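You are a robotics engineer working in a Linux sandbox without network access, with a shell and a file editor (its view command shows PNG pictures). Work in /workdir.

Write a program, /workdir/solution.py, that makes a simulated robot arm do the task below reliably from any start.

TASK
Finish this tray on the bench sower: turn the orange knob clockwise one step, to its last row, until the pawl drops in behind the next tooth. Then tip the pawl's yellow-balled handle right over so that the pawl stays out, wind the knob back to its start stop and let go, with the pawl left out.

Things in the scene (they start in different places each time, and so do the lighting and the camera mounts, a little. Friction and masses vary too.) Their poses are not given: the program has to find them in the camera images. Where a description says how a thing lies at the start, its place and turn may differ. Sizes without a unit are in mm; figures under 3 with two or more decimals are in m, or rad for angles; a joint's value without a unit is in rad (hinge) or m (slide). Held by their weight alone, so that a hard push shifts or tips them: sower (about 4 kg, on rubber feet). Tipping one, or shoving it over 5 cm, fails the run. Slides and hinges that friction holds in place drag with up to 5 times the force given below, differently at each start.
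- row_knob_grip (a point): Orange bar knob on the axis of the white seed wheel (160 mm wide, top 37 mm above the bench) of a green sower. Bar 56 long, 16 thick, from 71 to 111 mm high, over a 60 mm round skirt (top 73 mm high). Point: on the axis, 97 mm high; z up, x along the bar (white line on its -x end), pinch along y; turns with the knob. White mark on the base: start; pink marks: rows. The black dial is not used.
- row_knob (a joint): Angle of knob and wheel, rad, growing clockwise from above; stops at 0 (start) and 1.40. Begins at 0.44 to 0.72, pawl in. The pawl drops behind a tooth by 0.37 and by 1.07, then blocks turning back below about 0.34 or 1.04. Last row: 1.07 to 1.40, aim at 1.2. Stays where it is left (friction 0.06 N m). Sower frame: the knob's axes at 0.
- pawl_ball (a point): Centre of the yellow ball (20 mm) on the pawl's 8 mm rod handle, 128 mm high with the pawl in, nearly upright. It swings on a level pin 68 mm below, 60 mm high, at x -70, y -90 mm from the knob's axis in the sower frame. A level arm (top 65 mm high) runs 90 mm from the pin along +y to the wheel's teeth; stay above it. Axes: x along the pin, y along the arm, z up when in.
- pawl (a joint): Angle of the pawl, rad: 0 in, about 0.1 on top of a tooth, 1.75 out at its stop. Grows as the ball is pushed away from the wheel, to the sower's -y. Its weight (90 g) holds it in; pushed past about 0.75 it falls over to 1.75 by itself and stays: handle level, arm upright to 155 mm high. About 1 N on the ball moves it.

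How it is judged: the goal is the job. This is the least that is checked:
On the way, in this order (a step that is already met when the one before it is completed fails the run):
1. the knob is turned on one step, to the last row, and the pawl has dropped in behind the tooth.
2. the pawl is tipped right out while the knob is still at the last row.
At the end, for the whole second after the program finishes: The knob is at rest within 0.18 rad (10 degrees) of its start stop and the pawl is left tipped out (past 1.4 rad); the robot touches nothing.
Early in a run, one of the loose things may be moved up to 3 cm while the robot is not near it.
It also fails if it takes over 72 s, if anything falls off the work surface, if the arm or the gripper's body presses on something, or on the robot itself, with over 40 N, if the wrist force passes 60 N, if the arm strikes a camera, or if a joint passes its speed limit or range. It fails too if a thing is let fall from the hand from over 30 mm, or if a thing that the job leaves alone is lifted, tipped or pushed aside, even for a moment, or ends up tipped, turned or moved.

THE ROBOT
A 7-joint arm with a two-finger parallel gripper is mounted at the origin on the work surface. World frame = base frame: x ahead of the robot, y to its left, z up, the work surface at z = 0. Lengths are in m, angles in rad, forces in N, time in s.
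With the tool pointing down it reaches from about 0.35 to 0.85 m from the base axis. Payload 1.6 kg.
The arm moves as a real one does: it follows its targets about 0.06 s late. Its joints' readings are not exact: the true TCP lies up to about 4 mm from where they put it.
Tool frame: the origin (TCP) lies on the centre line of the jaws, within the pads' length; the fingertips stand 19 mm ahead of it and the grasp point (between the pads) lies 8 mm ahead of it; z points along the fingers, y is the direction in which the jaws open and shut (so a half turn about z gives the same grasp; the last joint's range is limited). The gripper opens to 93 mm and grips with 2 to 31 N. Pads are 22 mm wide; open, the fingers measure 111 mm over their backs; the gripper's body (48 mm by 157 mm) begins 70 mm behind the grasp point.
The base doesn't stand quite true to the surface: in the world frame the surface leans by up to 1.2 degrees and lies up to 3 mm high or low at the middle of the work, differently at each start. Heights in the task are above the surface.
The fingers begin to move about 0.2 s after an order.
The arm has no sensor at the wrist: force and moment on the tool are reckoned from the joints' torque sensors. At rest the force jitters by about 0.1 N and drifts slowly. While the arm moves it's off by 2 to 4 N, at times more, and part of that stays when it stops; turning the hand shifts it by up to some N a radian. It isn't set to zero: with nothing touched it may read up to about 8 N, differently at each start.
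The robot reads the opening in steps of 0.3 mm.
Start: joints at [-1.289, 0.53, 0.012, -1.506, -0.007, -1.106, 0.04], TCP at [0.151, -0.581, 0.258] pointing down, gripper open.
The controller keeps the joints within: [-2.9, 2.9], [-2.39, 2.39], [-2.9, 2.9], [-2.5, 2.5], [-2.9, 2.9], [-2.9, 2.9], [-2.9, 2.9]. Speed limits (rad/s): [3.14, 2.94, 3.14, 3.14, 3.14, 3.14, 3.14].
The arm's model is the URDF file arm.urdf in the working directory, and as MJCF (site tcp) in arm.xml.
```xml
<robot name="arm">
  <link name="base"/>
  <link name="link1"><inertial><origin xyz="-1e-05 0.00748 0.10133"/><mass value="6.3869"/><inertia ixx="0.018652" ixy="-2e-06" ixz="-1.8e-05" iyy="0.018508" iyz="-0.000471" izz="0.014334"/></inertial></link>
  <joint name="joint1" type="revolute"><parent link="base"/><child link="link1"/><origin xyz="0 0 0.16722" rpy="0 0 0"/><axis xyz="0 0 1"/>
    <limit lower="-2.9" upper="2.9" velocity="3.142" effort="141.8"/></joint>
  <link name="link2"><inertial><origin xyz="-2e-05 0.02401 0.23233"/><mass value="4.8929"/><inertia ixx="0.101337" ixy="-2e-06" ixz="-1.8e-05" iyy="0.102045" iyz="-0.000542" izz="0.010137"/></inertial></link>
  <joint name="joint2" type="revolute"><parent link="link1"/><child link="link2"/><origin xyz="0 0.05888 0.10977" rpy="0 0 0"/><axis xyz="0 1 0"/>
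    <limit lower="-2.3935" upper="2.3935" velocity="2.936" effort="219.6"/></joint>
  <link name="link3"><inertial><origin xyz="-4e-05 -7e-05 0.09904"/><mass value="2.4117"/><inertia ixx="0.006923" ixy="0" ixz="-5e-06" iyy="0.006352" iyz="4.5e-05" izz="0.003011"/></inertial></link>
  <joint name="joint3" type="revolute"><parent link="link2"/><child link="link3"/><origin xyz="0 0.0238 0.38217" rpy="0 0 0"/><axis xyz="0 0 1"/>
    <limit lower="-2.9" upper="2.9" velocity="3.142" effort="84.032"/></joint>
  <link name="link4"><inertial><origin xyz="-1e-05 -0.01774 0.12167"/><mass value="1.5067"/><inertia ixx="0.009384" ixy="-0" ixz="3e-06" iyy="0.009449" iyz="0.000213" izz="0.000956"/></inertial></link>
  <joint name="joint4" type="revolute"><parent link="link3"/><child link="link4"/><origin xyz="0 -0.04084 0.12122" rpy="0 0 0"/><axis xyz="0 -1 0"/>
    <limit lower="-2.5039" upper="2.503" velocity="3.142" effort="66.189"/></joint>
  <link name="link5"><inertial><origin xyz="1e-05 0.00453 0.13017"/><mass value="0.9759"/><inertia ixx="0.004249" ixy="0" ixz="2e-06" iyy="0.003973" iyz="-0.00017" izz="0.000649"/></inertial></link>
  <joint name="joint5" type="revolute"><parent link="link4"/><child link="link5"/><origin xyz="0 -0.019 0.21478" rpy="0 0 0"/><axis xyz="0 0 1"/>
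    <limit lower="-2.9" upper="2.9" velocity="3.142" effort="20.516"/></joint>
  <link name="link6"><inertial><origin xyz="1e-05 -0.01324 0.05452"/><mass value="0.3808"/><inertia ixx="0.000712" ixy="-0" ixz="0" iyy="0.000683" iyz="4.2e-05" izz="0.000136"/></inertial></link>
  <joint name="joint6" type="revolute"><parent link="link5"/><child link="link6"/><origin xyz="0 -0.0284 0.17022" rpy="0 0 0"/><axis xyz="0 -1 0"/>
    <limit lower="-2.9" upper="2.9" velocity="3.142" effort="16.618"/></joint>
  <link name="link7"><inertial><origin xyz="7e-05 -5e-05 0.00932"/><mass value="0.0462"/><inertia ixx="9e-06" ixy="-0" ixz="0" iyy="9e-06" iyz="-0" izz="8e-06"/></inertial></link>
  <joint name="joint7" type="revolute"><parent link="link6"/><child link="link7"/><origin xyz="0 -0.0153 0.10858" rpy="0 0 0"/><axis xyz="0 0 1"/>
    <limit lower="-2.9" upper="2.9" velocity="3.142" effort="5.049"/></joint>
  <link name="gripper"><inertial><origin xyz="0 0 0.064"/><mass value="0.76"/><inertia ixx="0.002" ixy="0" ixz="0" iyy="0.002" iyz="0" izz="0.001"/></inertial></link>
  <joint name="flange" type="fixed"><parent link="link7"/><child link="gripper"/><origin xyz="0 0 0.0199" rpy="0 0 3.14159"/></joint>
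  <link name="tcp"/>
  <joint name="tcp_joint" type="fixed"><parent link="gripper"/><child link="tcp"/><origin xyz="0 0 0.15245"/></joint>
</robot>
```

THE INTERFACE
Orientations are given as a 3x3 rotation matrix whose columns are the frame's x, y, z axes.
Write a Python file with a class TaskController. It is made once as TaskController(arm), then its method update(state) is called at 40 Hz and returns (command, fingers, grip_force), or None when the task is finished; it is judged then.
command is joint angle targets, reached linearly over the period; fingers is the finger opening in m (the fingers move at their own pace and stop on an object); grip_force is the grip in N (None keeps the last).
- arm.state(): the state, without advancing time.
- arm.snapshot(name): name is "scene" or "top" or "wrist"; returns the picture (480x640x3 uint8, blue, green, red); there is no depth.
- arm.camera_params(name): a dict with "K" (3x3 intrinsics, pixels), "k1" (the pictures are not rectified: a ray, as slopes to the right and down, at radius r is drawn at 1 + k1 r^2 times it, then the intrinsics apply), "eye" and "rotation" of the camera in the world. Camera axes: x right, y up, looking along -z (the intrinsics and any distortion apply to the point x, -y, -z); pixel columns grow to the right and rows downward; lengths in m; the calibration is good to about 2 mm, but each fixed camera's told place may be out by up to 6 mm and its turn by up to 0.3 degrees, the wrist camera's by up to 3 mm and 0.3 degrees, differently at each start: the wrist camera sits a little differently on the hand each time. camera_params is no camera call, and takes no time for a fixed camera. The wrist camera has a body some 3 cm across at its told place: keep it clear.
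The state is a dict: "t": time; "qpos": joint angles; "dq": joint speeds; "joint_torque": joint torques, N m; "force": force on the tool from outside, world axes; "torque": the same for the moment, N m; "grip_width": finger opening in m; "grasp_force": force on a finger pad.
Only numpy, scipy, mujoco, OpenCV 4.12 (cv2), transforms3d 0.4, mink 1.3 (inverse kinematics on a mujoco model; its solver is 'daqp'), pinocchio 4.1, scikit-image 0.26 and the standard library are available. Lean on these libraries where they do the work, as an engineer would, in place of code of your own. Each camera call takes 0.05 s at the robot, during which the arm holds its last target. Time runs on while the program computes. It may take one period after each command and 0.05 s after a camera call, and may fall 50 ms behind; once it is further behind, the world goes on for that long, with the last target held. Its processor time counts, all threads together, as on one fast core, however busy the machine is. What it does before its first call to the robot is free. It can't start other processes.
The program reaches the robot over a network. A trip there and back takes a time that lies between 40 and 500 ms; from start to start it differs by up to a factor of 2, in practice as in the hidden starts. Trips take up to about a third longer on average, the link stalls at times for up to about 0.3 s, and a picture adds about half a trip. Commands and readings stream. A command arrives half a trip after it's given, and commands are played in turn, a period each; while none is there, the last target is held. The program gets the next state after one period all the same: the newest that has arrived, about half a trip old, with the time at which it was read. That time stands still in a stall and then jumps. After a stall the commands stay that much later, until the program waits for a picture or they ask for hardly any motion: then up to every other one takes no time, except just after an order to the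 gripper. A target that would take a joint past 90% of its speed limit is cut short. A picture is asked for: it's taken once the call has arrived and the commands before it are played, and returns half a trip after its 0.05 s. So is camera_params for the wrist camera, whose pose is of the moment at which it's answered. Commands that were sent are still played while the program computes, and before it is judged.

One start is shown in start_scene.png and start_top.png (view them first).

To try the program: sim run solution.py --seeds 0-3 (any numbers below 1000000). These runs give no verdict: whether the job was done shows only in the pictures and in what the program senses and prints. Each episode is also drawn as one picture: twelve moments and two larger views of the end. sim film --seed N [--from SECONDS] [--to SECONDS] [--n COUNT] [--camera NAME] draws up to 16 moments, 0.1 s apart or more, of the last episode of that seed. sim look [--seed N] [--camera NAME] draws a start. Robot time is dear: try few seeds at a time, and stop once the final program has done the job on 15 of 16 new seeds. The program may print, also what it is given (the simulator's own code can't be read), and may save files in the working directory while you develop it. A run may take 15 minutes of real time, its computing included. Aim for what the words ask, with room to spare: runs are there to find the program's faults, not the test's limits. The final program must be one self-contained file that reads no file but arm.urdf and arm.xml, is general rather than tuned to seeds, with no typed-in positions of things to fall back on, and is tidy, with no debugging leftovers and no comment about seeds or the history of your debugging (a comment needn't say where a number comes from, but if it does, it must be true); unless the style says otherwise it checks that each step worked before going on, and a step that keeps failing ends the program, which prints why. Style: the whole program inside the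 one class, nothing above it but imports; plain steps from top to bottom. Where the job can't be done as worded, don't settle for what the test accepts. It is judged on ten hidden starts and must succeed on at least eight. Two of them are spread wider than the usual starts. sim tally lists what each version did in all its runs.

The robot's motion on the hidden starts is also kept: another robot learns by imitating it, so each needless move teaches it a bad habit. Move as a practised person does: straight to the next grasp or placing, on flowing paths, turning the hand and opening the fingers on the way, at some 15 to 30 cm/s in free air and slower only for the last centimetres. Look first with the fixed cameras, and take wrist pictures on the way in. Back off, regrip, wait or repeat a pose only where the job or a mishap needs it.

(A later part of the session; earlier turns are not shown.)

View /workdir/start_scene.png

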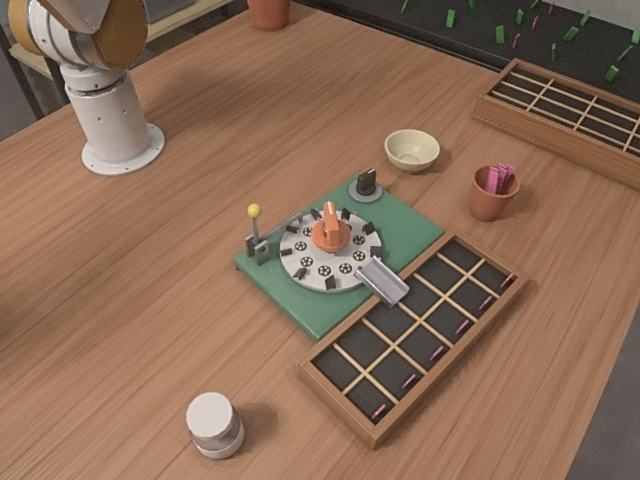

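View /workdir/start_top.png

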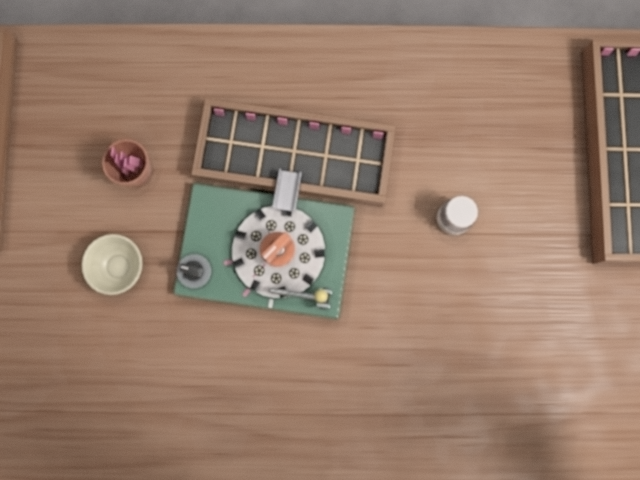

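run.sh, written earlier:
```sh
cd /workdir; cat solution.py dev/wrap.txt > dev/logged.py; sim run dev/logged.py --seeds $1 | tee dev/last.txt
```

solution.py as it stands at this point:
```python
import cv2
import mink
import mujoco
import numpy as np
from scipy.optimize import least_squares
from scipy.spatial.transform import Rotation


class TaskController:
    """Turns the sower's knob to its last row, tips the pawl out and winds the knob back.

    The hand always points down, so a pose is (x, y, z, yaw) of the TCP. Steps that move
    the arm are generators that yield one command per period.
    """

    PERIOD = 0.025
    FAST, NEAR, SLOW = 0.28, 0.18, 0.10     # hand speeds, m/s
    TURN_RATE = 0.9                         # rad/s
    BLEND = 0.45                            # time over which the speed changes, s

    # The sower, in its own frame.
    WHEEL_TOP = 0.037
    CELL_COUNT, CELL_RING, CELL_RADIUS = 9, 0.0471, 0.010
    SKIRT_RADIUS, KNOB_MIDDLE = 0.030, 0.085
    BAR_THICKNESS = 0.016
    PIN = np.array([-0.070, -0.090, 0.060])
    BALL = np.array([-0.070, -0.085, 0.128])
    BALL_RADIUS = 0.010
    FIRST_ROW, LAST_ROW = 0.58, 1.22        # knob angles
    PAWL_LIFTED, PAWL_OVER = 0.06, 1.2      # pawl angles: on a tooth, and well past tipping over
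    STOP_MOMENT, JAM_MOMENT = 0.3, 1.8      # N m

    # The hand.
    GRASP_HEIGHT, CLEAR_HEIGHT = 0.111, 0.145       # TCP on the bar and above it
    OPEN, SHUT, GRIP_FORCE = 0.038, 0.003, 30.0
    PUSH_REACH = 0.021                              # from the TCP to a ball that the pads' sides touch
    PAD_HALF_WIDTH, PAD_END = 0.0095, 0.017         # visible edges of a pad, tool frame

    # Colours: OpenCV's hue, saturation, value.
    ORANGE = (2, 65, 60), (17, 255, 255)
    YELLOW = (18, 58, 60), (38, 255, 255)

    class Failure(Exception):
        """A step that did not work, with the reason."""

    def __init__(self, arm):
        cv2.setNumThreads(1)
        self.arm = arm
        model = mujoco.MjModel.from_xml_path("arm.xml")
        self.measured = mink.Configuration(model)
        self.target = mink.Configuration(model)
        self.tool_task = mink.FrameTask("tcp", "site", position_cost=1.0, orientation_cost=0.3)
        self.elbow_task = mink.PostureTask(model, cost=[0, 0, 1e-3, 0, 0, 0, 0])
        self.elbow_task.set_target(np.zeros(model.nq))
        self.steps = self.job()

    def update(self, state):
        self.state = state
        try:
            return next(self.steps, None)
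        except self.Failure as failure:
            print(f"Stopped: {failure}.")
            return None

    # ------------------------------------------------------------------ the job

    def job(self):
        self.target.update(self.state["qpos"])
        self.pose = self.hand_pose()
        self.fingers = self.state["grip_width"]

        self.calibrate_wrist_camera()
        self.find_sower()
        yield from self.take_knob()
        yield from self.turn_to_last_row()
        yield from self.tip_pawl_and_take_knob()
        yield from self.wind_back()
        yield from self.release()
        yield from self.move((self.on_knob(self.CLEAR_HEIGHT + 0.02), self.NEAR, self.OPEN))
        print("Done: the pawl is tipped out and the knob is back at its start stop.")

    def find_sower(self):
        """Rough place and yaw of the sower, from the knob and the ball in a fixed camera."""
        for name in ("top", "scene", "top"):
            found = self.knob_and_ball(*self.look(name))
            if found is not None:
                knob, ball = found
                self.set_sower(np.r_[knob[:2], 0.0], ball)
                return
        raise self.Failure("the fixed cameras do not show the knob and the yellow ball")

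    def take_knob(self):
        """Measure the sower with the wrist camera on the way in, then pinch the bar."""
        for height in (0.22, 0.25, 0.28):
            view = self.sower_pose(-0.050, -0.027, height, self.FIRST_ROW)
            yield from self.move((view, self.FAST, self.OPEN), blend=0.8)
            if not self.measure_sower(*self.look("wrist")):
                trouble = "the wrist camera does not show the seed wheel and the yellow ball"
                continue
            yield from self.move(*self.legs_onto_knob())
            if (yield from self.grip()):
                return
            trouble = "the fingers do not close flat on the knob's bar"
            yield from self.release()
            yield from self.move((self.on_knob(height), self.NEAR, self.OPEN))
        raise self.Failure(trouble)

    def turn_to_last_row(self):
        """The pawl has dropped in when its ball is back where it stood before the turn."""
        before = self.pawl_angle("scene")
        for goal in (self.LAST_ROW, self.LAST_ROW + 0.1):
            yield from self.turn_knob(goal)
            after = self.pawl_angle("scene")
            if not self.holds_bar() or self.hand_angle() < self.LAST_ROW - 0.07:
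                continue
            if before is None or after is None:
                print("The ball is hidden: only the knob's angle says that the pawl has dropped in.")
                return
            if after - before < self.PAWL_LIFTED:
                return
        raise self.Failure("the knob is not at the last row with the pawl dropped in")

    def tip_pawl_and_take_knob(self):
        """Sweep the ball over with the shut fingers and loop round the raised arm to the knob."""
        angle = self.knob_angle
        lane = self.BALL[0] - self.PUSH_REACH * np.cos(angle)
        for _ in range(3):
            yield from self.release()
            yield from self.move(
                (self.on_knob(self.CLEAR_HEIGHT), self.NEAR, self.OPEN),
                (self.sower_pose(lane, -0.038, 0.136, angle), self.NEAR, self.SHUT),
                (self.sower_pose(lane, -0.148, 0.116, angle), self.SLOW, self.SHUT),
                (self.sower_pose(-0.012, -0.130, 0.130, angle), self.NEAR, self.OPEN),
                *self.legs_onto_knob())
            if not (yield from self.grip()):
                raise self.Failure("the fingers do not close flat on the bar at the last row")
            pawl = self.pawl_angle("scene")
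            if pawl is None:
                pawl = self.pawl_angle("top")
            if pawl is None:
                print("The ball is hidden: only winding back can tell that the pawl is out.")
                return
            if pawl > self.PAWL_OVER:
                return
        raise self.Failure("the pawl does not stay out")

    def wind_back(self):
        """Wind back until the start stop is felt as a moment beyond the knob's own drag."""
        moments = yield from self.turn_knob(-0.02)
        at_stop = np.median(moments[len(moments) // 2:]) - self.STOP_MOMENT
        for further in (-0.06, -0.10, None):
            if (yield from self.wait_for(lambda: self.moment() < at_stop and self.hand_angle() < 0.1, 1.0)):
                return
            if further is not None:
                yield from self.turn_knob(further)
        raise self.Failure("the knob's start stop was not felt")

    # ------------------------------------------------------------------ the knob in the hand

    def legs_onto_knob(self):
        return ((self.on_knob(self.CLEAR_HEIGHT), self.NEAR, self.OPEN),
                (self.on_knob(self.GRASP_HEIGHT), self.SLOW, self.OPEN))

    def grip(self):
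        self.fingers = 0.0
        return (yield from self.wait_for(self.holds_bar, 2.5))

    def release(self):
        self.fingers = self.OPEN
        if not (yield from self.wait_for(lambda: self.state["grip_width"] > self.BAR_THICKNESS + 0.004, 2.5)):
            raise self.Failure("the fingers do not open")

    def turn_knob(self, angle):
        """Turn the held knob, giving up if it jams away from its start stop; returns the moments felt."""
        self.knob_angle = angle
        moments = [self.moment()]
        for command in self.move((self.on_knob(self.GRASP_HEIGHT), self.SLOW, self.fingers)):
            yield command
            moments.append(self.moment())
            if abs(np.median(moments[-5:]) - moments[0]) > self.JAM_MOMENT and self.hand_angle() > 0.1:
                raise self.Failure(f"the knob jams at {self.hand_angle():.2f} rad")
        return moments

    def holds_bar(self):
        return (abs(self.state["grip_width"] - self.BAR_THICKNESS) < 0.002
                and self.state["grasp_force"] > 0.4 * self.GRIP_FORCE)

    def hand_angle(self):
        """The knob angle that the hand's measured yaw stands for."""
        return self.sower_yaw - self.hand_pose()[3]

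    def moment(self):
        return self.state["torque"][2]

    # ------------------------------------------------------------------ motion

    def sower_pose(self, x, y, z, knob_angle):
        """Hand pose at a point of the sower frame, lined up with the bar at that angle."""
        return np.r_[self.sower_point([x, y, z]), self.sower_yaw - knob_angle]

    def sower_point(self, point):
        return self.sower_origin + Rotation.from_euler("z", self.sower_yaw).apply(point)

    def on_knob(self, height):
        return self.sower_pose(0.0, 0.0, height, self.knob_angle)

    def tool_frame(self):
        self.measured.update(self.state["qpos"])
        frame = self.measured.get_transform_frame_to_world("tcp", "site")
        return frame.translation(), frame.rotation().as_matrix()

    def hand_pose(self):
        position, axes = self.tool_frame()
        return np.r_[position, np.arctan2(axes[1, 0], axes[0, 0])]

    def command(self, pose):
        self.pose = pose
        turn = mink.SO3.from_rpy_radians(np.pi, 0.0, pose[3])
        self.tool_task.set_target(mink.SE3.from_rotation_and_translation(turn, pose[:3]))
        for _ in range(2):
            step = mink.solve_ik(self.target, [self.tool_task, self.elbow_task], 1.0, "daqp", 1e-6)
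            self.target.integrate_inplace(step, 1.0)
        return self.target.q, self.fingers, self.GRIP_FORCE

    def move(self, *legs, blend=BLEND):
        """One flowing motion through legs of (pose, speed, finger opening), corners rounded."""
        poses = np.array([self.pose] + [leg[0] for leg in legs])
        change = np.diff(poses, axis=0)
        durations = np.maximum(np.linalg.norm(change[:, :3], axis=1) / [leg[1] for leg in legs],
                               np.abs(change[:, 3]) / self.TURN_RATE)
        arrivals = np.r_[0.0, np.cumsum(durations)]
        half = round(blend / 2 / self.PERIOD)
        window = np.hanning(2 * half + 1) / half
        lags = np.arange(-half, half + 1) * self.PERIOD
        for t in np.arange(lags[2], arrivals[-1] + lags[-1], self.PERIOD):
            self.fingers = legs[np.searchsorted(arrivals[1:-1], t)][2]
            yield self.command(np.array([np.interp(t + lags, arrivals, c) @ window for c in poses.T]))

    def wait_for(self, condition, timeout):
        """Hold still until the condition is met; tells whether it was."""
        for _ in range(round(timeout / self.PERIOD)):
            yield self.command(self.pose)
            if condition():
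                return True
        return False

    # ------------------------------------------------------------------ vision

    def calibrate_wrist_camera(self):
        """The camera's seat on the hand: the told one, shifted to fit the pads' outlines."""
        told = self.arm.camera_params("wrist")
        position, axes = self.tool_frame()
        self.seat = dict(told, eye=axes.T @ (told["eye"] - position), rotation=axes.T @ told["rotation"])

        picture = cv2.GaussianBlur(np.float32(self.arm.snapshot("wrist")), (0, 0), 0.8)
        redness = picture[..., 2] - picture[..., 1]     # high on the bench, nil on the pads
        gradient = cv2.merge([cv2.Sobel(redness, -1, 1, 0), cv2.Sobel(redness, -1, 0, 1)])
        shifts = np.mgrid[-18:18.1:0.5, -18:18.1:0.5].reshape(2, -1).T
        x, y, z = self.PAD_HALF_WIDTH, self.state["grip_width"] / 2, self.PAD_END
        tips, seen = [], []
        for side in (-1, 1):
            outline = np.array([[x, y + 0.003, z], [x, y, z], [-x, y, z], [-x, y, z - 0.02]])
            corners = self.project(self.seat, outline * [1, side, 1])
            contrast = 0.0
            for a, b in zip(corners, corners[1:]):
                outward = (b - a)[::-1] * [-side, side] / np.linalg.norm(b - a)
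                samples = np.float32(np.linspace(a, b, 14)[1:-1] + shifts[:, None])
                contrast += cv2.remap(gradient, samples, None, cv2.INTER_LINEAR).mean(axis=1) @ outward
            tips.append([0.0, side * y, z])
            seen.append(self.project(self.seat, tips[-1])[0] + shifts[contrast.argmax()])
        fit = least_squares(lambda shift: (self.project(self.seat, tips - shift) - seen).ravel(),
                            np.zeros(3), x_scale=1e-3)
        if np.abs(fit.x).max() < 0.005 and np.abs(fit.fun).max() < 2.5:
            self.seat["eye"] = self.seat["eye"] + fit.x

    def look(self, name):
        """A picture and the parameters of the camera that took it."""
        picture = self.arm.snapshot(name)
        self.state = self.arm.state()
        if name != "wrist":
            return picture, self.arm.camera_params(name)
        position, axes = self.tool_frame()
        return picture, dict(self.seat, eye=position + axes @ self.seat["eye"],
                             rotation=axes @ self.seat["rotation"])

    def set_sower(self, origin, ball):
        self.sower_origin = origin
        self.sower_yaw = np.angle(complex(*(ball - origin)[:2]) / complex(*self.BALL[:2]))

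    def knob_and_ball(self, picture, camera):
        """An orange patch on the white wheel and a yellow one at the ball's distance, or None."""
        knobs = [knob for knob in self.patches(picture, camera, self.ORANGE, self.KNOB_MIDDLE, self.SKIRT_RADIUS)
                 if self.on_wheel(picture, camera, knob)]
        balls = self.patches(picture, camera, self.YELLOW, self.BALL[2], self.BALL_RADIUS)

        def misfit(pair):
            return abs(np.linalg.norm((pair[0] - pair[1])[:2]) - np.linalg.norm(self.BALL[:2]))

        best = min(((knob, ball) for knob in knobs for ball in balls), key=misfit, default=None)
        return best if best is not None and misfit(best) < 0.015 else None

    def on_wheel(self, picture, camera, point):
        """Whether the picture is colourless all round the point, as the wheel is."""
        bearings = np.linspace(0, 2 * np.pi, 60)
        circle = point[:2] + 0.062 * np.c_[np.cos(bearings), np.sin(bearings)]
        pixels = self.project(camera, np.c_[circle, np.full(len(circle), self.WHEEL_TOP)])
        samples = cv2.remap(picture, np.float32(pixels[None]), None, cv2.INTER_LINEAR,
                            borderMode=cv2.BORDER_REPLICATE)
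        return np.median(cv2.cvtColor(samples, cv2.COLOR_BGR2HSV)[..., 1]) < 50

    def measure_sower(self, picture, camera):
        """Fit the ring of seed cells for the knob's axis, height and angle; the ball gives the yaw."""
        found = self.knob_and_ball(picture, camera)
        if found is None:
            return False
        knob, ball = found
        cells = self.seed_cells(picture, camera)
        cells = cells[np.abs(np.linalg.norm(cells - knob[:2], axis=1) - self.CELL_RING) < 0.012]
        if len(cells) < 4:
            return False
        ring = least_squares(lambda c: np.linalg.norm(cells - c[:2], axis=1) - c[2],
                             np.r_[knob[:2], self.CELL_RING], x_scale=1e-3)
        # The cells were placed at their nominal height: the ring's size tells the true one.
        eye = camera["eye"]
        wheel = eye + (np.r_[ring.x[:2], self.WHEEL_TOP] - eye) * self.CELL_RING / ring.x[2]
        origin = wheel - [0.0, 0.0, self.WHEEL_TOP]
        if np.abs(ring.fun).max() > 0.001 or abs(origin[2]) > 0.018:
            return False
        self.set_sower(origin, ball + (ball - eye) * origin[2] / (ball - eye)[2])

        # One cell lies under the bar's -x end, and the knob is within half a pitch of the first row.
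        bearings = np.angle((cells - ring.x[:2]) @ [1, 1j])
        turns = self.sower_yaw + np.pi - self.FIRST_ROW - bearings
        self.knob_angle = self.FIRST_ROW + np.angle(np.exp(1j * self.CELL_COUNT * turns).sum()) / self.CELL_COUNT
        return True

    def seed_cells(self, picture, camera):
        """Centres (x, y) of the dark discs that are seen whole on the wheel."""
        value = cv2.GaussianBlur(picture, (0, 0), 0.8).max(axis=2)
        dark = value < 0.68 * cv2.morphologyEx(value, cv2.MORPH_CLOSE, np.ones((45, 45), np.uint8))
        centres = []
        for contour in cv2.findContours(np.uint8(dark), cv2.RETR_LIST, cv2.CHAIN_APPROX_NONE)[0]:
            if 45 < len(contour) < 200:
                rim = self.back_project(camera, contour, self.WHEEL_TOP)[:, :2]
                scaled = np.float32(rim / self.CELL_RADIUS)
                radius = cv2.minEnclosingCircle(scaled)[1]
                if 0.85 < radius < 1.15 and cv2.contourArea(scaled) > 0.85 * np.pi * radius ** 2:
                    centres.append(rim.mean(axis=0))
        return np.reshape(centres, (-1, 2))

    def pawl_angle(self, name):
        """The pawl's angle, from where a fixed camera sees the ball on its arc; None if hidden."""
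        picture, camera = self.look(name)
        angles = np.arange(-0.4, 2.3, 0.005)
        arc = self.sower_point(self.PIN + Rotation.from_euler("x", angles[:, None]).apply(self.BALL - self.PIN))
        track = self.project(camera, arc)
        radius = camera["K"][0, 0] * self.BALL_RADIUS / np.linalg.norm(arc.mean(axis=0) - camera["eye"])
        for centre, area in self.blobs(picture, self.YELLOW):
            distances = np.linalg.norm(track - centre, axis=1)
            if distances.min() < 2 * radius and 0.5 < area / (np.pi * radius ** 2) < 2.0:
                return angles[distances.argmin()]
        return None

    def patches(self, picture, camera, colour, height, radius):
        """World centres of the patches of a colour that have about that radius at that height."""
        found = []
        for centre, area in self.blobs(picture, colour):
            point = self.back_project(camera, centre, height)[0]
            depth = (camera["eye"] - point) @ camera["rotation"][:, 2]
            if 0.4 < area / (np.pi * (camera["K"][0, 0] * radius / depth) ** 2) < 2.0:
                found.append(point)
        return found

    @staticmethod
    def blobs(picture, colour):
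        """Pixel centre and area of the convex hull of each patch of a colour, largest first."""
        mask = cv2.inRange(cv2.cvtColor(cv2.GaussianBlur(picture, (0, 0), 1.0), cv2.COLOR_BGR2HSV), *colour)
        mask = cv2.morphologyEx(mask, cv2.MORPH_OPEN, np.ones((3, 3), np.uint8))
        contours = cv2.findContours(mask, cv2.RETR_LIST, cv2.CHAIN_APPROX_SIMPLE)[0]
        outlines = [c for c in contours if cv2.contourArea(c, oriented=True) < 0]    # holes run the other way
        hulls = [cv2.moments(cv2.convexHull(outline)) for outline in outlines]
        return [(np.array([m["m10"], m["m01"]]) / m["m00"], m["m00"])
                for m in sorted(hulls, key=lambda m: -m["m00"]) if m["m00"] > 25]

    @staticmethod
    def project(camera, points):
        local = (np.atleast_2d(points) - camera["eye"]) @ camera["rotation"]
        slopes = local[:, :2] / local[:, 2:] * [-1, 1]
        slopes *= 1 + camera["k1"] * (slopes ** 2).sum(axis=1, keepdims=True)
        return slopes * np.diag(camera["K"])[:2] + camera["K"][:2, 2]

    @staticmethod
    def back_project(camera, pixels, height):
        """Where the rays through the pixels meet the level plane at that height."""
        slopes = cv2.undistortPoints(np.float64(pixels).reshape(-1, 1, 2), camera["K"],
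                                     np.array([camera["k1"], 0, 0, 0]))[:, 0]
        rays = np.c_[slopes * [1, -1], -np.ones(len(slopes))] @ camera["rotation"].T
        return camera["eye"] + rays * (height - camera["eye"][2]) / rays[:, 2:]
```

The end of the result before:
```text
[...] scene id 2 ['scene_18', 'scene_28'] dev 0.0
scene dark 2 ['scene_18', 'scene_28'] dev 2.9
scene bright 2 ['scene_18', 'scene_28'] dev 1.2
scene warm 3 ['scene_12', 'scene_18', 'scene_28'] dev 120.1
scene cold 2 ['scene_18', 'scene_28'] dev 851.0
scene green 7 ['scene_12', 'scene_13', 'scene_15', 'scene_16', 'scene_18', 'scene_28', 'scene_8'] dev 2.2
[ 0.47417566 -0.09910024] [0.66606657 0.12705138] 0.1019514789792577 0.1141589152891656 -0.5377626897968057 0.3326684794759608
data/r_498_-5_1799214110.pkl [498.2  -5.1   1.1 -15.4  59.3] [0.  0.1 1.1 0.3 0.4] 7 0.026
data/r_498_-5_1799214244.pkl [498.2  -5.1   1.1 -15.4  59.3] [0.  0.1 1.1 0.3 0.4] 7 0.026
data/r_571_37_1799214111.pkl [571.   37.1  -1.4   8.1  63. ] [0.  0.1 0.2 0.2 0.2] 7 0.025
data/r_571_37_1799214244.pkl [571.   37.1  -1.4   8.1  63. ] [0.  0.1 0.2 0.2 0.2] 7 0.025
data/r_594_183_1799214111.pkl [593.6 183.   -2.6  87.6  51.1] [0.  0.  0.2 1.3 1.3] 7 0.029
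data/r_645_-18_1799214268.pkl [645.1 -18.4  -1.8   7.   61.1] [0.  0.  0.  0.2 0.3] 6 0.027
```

```bash
cd /workdir; sed -i 's/(18, 58, 60)/(18, 48, 60)/' solution.py; python3 dev/off.py | cut -c1-170; bash dev/run.sh 3,43,49,51,55 | grep -v drawn; python3 dev/plot.py $(grep -o '/workdir/data/r_.*pkl' dev/last.txt | tail -4)
```

View /workdir/m.png

```text
top id 0 [] dev 0.0
top dark 0 [] dev 3.1
top bright 0 [] dev 0.8
top warm 6 ['top_17', 'top_27', 'top_37', 'top_44', 'top_72', 'top_75'] dev 169.8
top cold 2 ['top_41', 'top_71'] dev 3.2
top green 1 ['top_37'] dev 386.9
[ 0.46655022 -0.16268849] [0.67670068 0.13811613] 0.10410272123863155 0.11348321452414736 -0.7427652970301787 0.6639074142829575
[('18', [0.64, 0.11], -0.63), ('27', [0.61, -0.1], 0.12), ('28', [0.54, 0.1], -0.63), ('30', [0.59, -0.12], 0.32), ('41', [0.61, 0.1], 0.66), ('42', [0.61, 0.09], 0.59), 
scene id 2 ['scene_18', 'scene_28'] dev 0.0
scene dark 2 ['scene_18', 'scene_28'] dev 2.9
scene bright 2 ['scene_18', 'scene_28'] dev 1.2
scene warm 3 ['scene_18', 'scene_28', 'scene_7'] dev 198.8
scene cold 3 ['scene_13', 'scene_18', 'scene_28'] dev 2.6
scene green 7 ['scene_12', 'scene_13', 'scene_14', 'scene_16', 'scene_18', 'scene_28', 'scene_8'] dev 191.8
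[ 0.47417566 -0.09910024] [0.66606657 0.12705138] 0.1013695788493046 0.1141589152891656 -0.5377626897968057 0.3355801854148807
data/r_498_-5_1799214110.pkl [498.2  -5.1   1.1 -15.4  59.4] [0.  0.1 1.1 2.9 3. ] 7 0.028
data/r_498_-5_1799214244.pkl [498.2  -5.1   1.1 -15.4  59.4] [0.  0.1 1.1 2.9 3. ] 7 0.027
data/r_571_37_1799214111.pkl [571.   37.1  -1.4   8.2  63. ] [0.  0.1 0.2 0.2 0.2] 7 0.027
data/r_571_37_1799214244.pkl [571.   37.1  -1.4   8.2  63. ] [0.  0.1 0.2 0.2 0.2] 7 0.027
data/r_594_183_1799214111.pkl [593.6 183.   -2.6  87.7  51.2] [ 0.   0.   0.2 52.4 18.1] 7 0.027
data/r_645_-18_1799214268.pkl [645.1 -18.4  -1.8   7.   61.2] [0.  0.  0.  0.2 0.3] 6 0.026
seed 3: ran (16.81 s)
  peaks (forces smoothed over 0.04 s; joint_speed as a share of its limit): {'wrist_N': 6.48, 'joint_speed': 0.29}
  printed:
    t 3.81 measure True [ 0.645  -0.0185 -0.0017] shift [-4.1  4.3 -1.7] yaw 0.071 d 0.018 knob 0.612
    t 5.68 pawl -0.03 w 15.8
    t 6.96 pawl -0.03 w 15.8
    t 11.65 pawl 1.995 w 15.8
    Done: the pawl is tipped out and the knob is back at its start stop.
    END knob -0.009 axis moved [ 0.  -0.5 -0.3]
    t 15.47 pawl 1.905 w 37.9
    /workdir/data/r_645_-19_1799214412.pkl
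seed 43: ran (16.94 s)
  peaks (forces smoothed over 0.04 s; joint_speed as a share of its limit): {'wrist_N': 8.57, 'joint_speed': 0.29}
  printed:
    t 3.40 measure True [ 0.6533 -0.1476  0.0009] shift [-2.7 -1.7  0.9] yaw -0.016 d -0.019 knob 0.689
    t 5.16 pawl -0.09 w 15.8
    t 6.29 pawl -0.09 w 15.8
    t 10.84 pawl 1.94 w 15.8
    Done: the pawl is tipped out and the knob is back at its start stop.
    END knob -0.016 axis moved [ 0.1 -0.5  1.1]
    t 15.62 pawl 1.94 w 37.9
    /workdir/data/r_653_-148_1799214414.pkl
seed 49: ran (15.21 s)
  peaks (forces smoothed over 0.04 s; joint_speed as a share of its limit): {'wrist_N': 8.16, 'joint_speed': 0.29}
  printed:
    t 3.12 measure True [ 4.594e-01 -7.660e-02 -3.000e-04] shift [-4.2  1.9 -0.3] yaw 0.212 d 0.019 knob 0.674
    t 4.90 pawl -0.04 w 15.8
    t 6.06 pawl -0.045 w 15.8
    t 10.52 pawl 1.75 w 15.8
    Done: the pawl is tipped out and the knob is back at its start stop.
    END knob 0.012 axis moved [-0.  -0.7 -1.2]
    t 13.88 pawl 1.755 w 37.9
    /workdir/data/r_459_-77_1799214414.pkl
seed 51: ran (17.77 s)
  peaks (forces smoothed over 0.04 s; joint_speed as a share of its limit): {'wrist_N': 7.09, 'joint_speed': 0.29}
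  printed:
    t 3.82 measure True [ 0.5642 -0.0961 -0.0019] shift [-1.3 -7.1 -1.9] yaw -0.702 d 0.006 knob 0.686
    t 5.67 pawl 0.06 w 15.8
    t 6.84 pawl 0.06 w 15.8
    t 11.41 pawl 1.685 w 15.8
    Done: the pawl is tipped out and the knob is back at its start stop.
    END knob -0.018 axis moved [-0.4  0.   0.7]
    t 16.43 pawl 1.685 w 37.9
    /workdir/data/r_564_-96_1799214413.pkl
seed 55: ran (17.92 s)
  peaks (forces smoothed over 0.04 s; joint_speed as a share of its limit): {'wrist_N': 11.04, 'joint_speed': 0.3}
  printed:
    t 3.80 measure True [ 0.6268  0.0083 -0.0022] shift [ 6.5 -1.3 -2.2] yaw -0.731 d 0.004 knob 0.566
    t 5.61 pawl -0.055 w 16.1
    t 6.89 pawl -0.055 w 15.8
    t 11.76 pawl 1.73 w 15.8
    Done: the pawl is tipped out and the knob is back at its start stop.
    END knob -0.014 axis moved [-0.5 -0.5  0.4]
    t 16.58 pawl 1.725 w 37.9
    /workdir/data/r_627_8_1799214426.pkl
5 run
```

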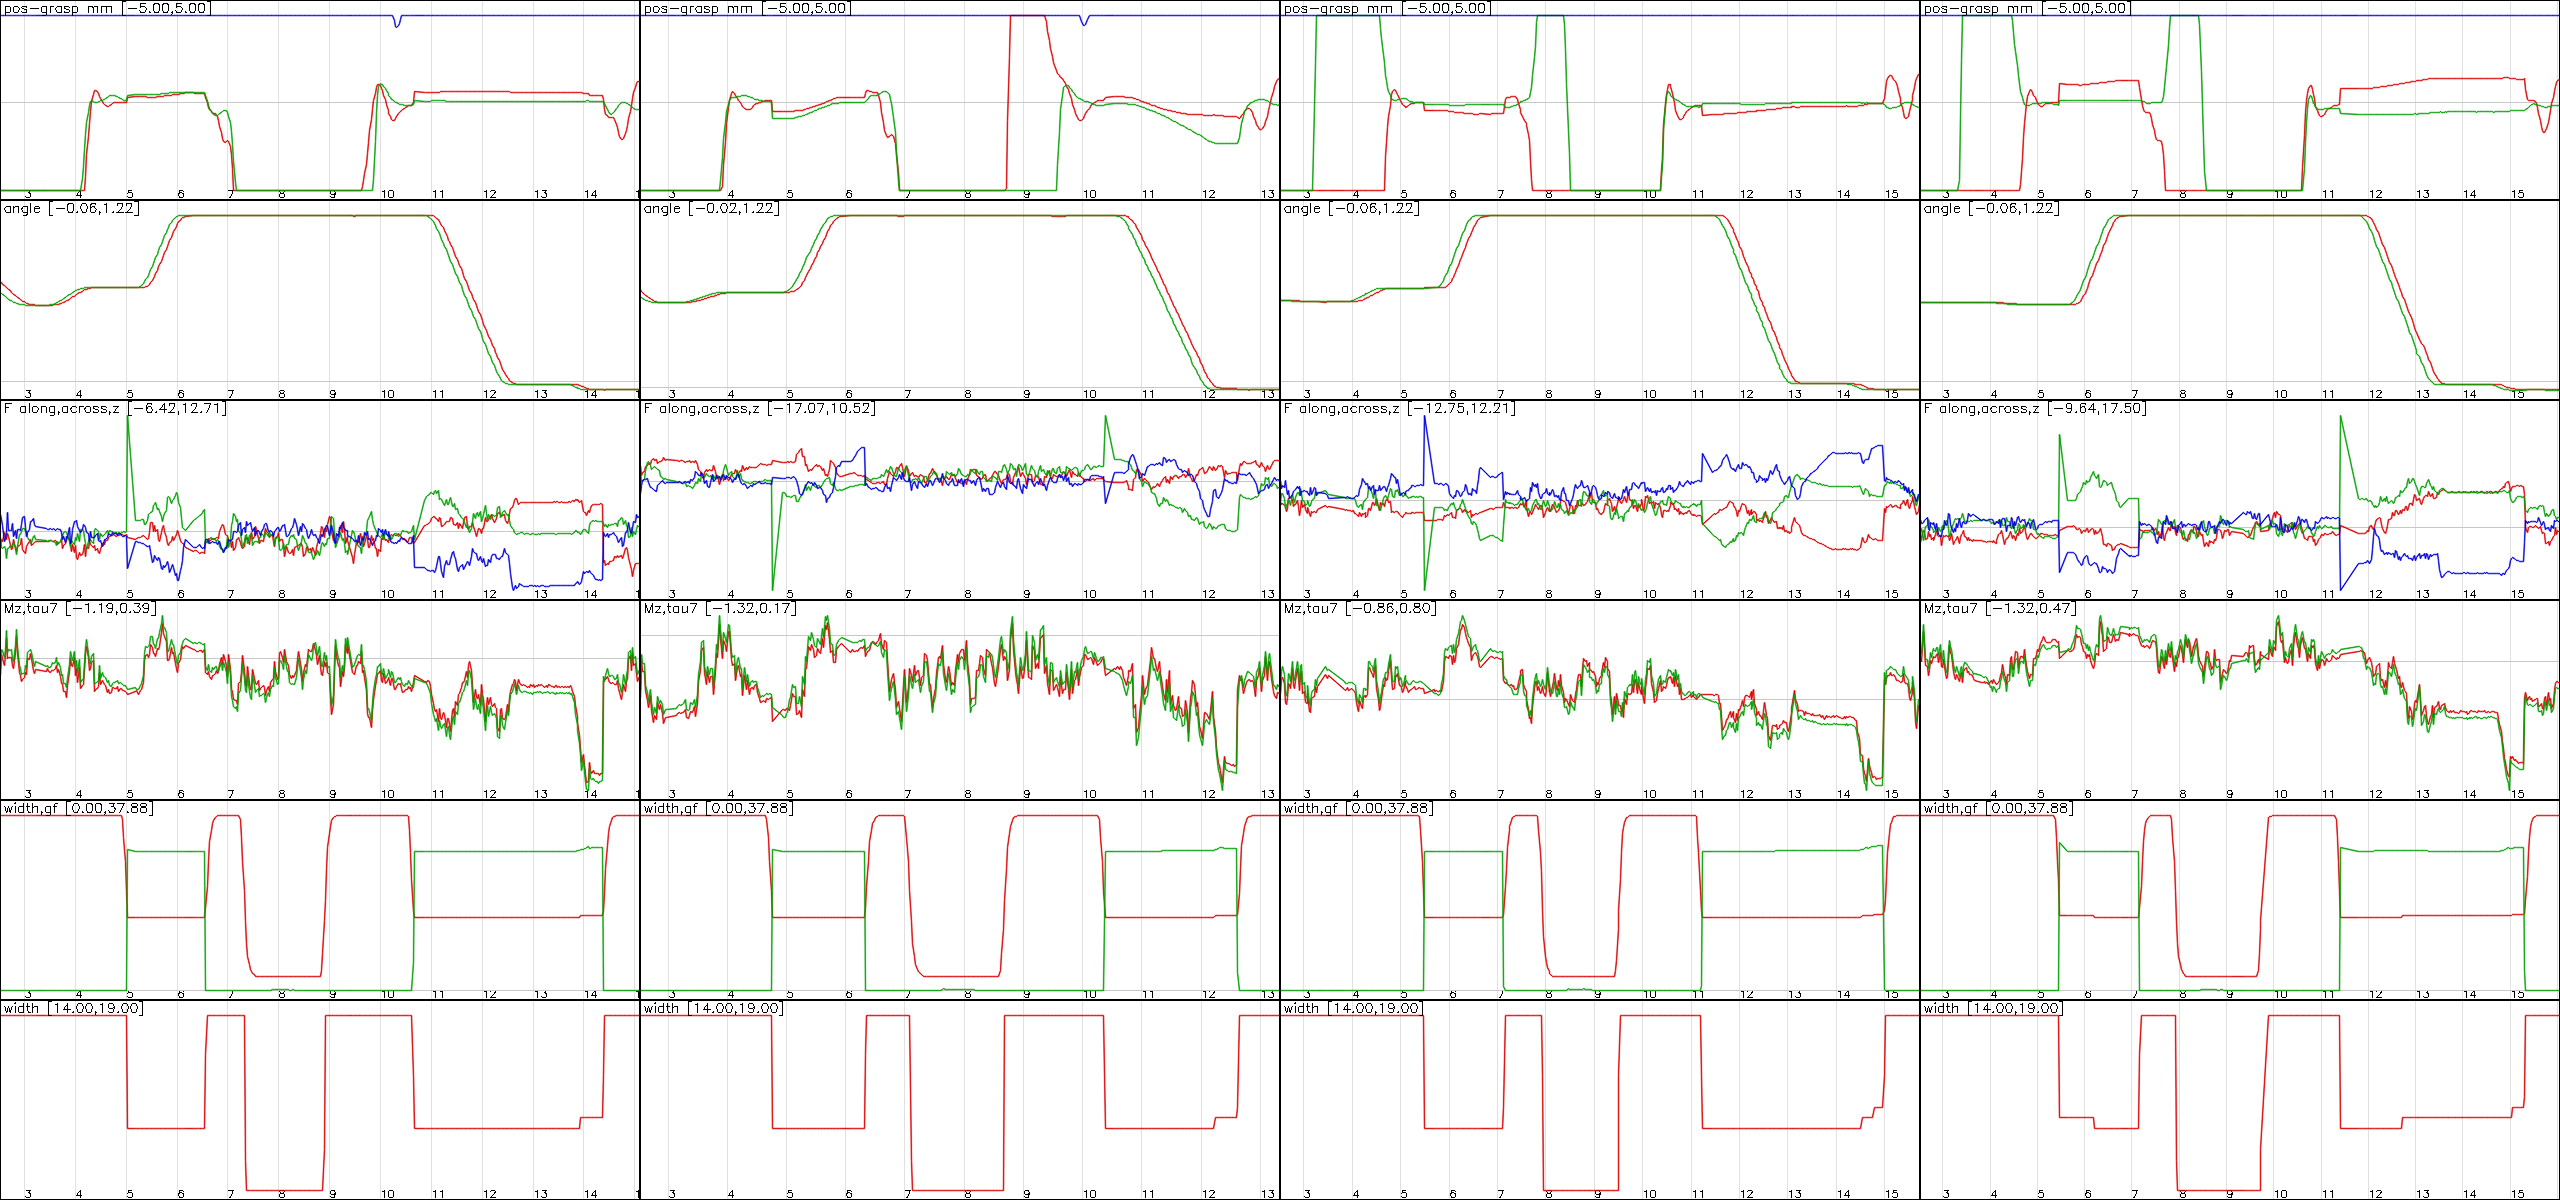

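```bash
cd /workdir; python3 - <<'E'
s=open('solution.py').read()
def rep(a,b):
    global s
    assert s.count(a)==1,a
    s=s.replace(a,b)
def between(a,b,new):
    global s
    i=s.index(a);j=s.index(b,i);s=s[:i]+new+s[j:]
rep('''    FAST, NEAR, SLOW = 0.28, 0.18, 0.10     # hand speeds, m/s
    TURN_RATE = 0.9                         # rad/s
    BLEND = 0.45                            # time''','''    FAST, NEAR, SLOW, CREEP = 0.28, 0.18, 0.10, 0.028   # hand speeds, m/s
    TURN_LENGTH = 0.2                       # a radian of turning takes as long as this much travel
    BLEND = 0.45                            # time''')
between("        durations = np.maximum(","        half = round",'''        lengths = np.maximum(np.linalg.norm(change[:, :3], axis=1), self.TURN_LENGTH * np.abs(change[:, 3]))
        arrivals = np.r_[0.0, np.cumsum(lengths / [leg[1] for leg in legs])]
''')
between("    def wind_back(","    # ------------------------------------------------------------------ the knob",'''    def wind_back(self):
        """Wind back, slowly at the end, until the start stop loads the wrist or prises the pads apart."""
        width, moments, drag = self.state["grip_width"], [], []
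        for command in self.turn_knob((0.03, self.NEAR), (-0.15, self.CREEP)):
            yield command
            moments.append(self.moment())
            if self.hand_angle() > 0.03:
                drag = moments[-20:]
            elif (np.median(moments[-4:]) < np.median(drag) - self.STOP_MOMENT
                  or self.state["grip_width"] > width + 0.0008):
                self.knob_angle = self.sower_yaw - self.pose[3]
                return
        raise self.Failure("the knob's start stop was not felt")

''')
between("    def turn_knob(","    def holds_bar",'''    def turn_knob(self, *stages):
        """Turn the held knob through stages of (angle, speed); give up if it jams on the way."""
        self.knob_angle = stages[-1][0]
        legs = [(self.sower_pose(0.0, 0.0, self.GRASP_HEIGHT, angle), speed, self.fingers)
                for angle, speed in stages]
        moments = [self.moment()]
        for command in self.move(*legs):
            yield command
            moments.append(self.moment())
            jammed = abs(np.median(moments[-4:]) - moments[0]) > self.JAM_MOMENT or not self.holds_bar()
            if jammed and self.hand_angle() > 0.1:
                raise self.Failure(f"the knob jams at {self.hand_angle():.2f} rad")

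''')
rep("yield from self.turn_knob(goal)","yield from self.turn_knob((goal, self.NEAR))")
rep("(18, 48, 60)","(18, 54, 60)")
between('''        """Pixel centre and area''',"    @staticmethod\n    def project",'''        """Pixel centre and area of each roundish patch of a colour, largest first."""
        mask = cv2.inRange(cv2.cvtColor(cv2.GaussianBlur(picture, (0, 0), 1.0), cv2.COLOR_BGR2HSV), *colour)
        mask = cv2.morphologyEx(mask, cv2.MORPH_OPEN, np.ones((3, 3), np.uint8))
        found = []
        for contour in cv2.findContours(mask, cv2.RETR_LIST, cv2.CHAIN_APPROX_SIMPLE)[0]:
            area = -cv2.contourArea(contour, oriented=True)     # negative for a hole
            if area > max(25, 0.45 * np.pi * cv2.minEnclosingCircle(contour)[1] ** 2):
                hull = cv2.moments(cv2.convexHull(contour))
                found.append((np.array([hull["m10"], hull["m01"]]) / hull["m00"], hull["m00"]))
        return sorted(found, key=lambda blob: -blob[1])

''')
open('solution.py','w').write(s)
E
python3 dev/off.py | cut -c1-150;  bash dev/run.sh 51,41,75 | grep -v drawn; python3 dev/plot.py $(grep -o '/workdir/data/r_.*pkl' dev/last.txt | tail -4)
```

View /workdir/m.png

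```text
top id 0 [] dev 0.0
top dark 0 [] dev 2.6
top bright 0 [] dev 1.3
top warm 3 ['top_37', 'top_43', 'top_86'] dev 2.6
top cold 10 ['top_25', 'top_26', 'top_34', 'top_35', 'top_36', 'top_41', 'top_54', 'top_71'] dev 2.8
top green 2 ['top_37', 'top_86'] dev 3.5
[ 0.46655022 -0.16268849] [0.67670068 0.13811613] 0.10361230052303487 0.11163074171161545 -0.7458807305730444 0.6652143483669537
[('18', [0.64, 0.11], -0.63), ('27', [0.61, -0.1], 0.12), ('28', [0.54, 0.1], -0.63), ('30', [0.59, -0.12], 0.31), ('41', [0.61, 0.1], 0.67), ('42', [
scene id 2 ['scene_18', 'scene_28'] dev 0.0
scene dark 2 ['scene_18', 'scene_28'] dev 2.9
scene bright 2 ['scene_18', 'scene_28'] dev 1.2
scene warm 3 ['scene_14', 'scene_18', 'scene_28'] dev 127.7
scene cold 3 ['scene_17', 'scene_18', 'scene_28'] dev 2.2
scene green 7 ['scene_12', 'scene_13', 'scene_15', 'scene_16', 'scene_18', 'scene_28', 'scene_8'] dev 2.2
[ 0.47417566 -0.09910024] [0.66606657 0.12705138] 0.1019514789792577 0.1141589152891656 -0.5377626897968057 0.3329777603221417
data/r_459_-77_1799214414.pkl [ 4.594e+02 -7.660e+01 -3.000e-01  2.120e+01  6.740e+01] [nan nan nan nan nan] 7 0.028
data/r_498_-5_1799214110.pkl [498.2  -5.1   1.1 -15.4  59.3] [0.  0.1 1.1 0.3 0.3] 7 0.030
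data/r_498_-5_1799214244.pkl [498.2  -5.1   1.1 -15.4  59.3] [0.  0.1 1.1 0.3 0.3] 7 0.030
data/r_564_-96_1799214413.pkl [564.2 -96.1  -1.9 -70.2  68.6] [0.1 0.  0.5 0.6 0.6] 5 0.030
data/r_571_37_1799214111.pkl [571.   37.1  -1.4   8.2  63. ] [0.  0.1 0.2 0.2 0.2] 7 0.028
data/r_571_37_1799214244.pkl [571.   37.1  -1.4   8.2  63. ] [0.  0.1 0.2 0.2 0.2] 7 0.028
data/r_594_183_1799214111.pkl [593.6 183.   -2.6  87.6  51.1] [nan nan nan nan nan] 7 0.018
data/r_627_8_1799214426.pkl [626.8   8.3  -2.2 -73.1  56.5] [nan nan nan nan nan] 5 0.021
data/r_645_-18_1799214268.pkl [645.1 -18.4  -1.8   7.   61.2] [0.  0.  0.  0.3 0.3] 6 0.028
data/r_645_-19_1799214412.pkl [645.  -18.5  -1.7   7.   61.1] [0.  0.  0.2 0.2 0.3] 6 0.029
data/r_653_-148_1799214414.pkl [ 653.3 -147.6    0.9   -1.7   68.9] [0.  0.1 0.5 0.3 0.3] 7 0.030
seed 51: ran (16.76 s)
  peaks (forces smoothed over 0.04 s; joint_speed as a share of its limit): {'wrist_N': 6.7, 'joint_speed': 0.29}
  printed:
    t 3.82 measure True [ 0.5642 -0.0961 -0.0022] shift [-1.3 -7.1 -2.2] yaw -0.702 d 0.006 knob 0.685
    t 5.67 pawl 0.06 w 15.8
    t 6.84 pawl 0.06 w 15.8
    t 11.41 pawl 1.685 w 15.8
    Done: the pawl is tipped out and the knob is back at its start stop.
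    END knob -0.018 axis moved [-0.5  0.1  0.4]
    t 15.42 pawl 1.685 w 37.9
    /workdir/data/r_564_-96_1799214486.pkl
seed 41: ran (20.08 s)
  peaks (forces smoothed over 0.04 s; joint_speed as a share of its limit): {'wrist_N': 51.77, 'joint_speed': 0.29}
  printed:
    t 4.12 measure True [ 0.583   0.1072 -0.0032] shift [ 0.7 -6.7 -3.2] yaw 0.673 d -0.001 knob 0.650
    t 5.91 pawl -0.125 w 16.1
    t 7.09 pawl -0.11 w 16.1
    t 11.65 pawl None w 16.1
    t 11.78 pawl 1.085 w 16.1
    Stopped: the fingers do not close flat on the bar at the last row.
    t 18.76 pawl None w 0.6
    /workdir/data/r_583_107_1799214489.pkl
seed 75: ran (15.56 s)
  peaks (forces smoothed over 0.04 s; joint_speed as a share of its limit): {'wrist_N': 5.83, 'joint_speed': 0.29}
  printed:
    t 3.10 measure True [ 0.545  -0.15   -0.0047] shift [ 1.6 -0.2 -4.7] yaw 0.414 d -0.012 knob 0.682
    t 5.00 pawl -0.035 w 15.8
    t 6.18 pawl -0.03 w 15.8
    t 10.69 pawl 1.625 w 15.8
    Done: the pawl is tipped out and the knob is back at its start stop.
    END knob 0.005 axis moved [ 0.3 -0.6 -0.6]
    t 14.23 pawl 1.625 w 37.9
    /workdir/data/r_545_-150_1799214486.pkl
3 run
```

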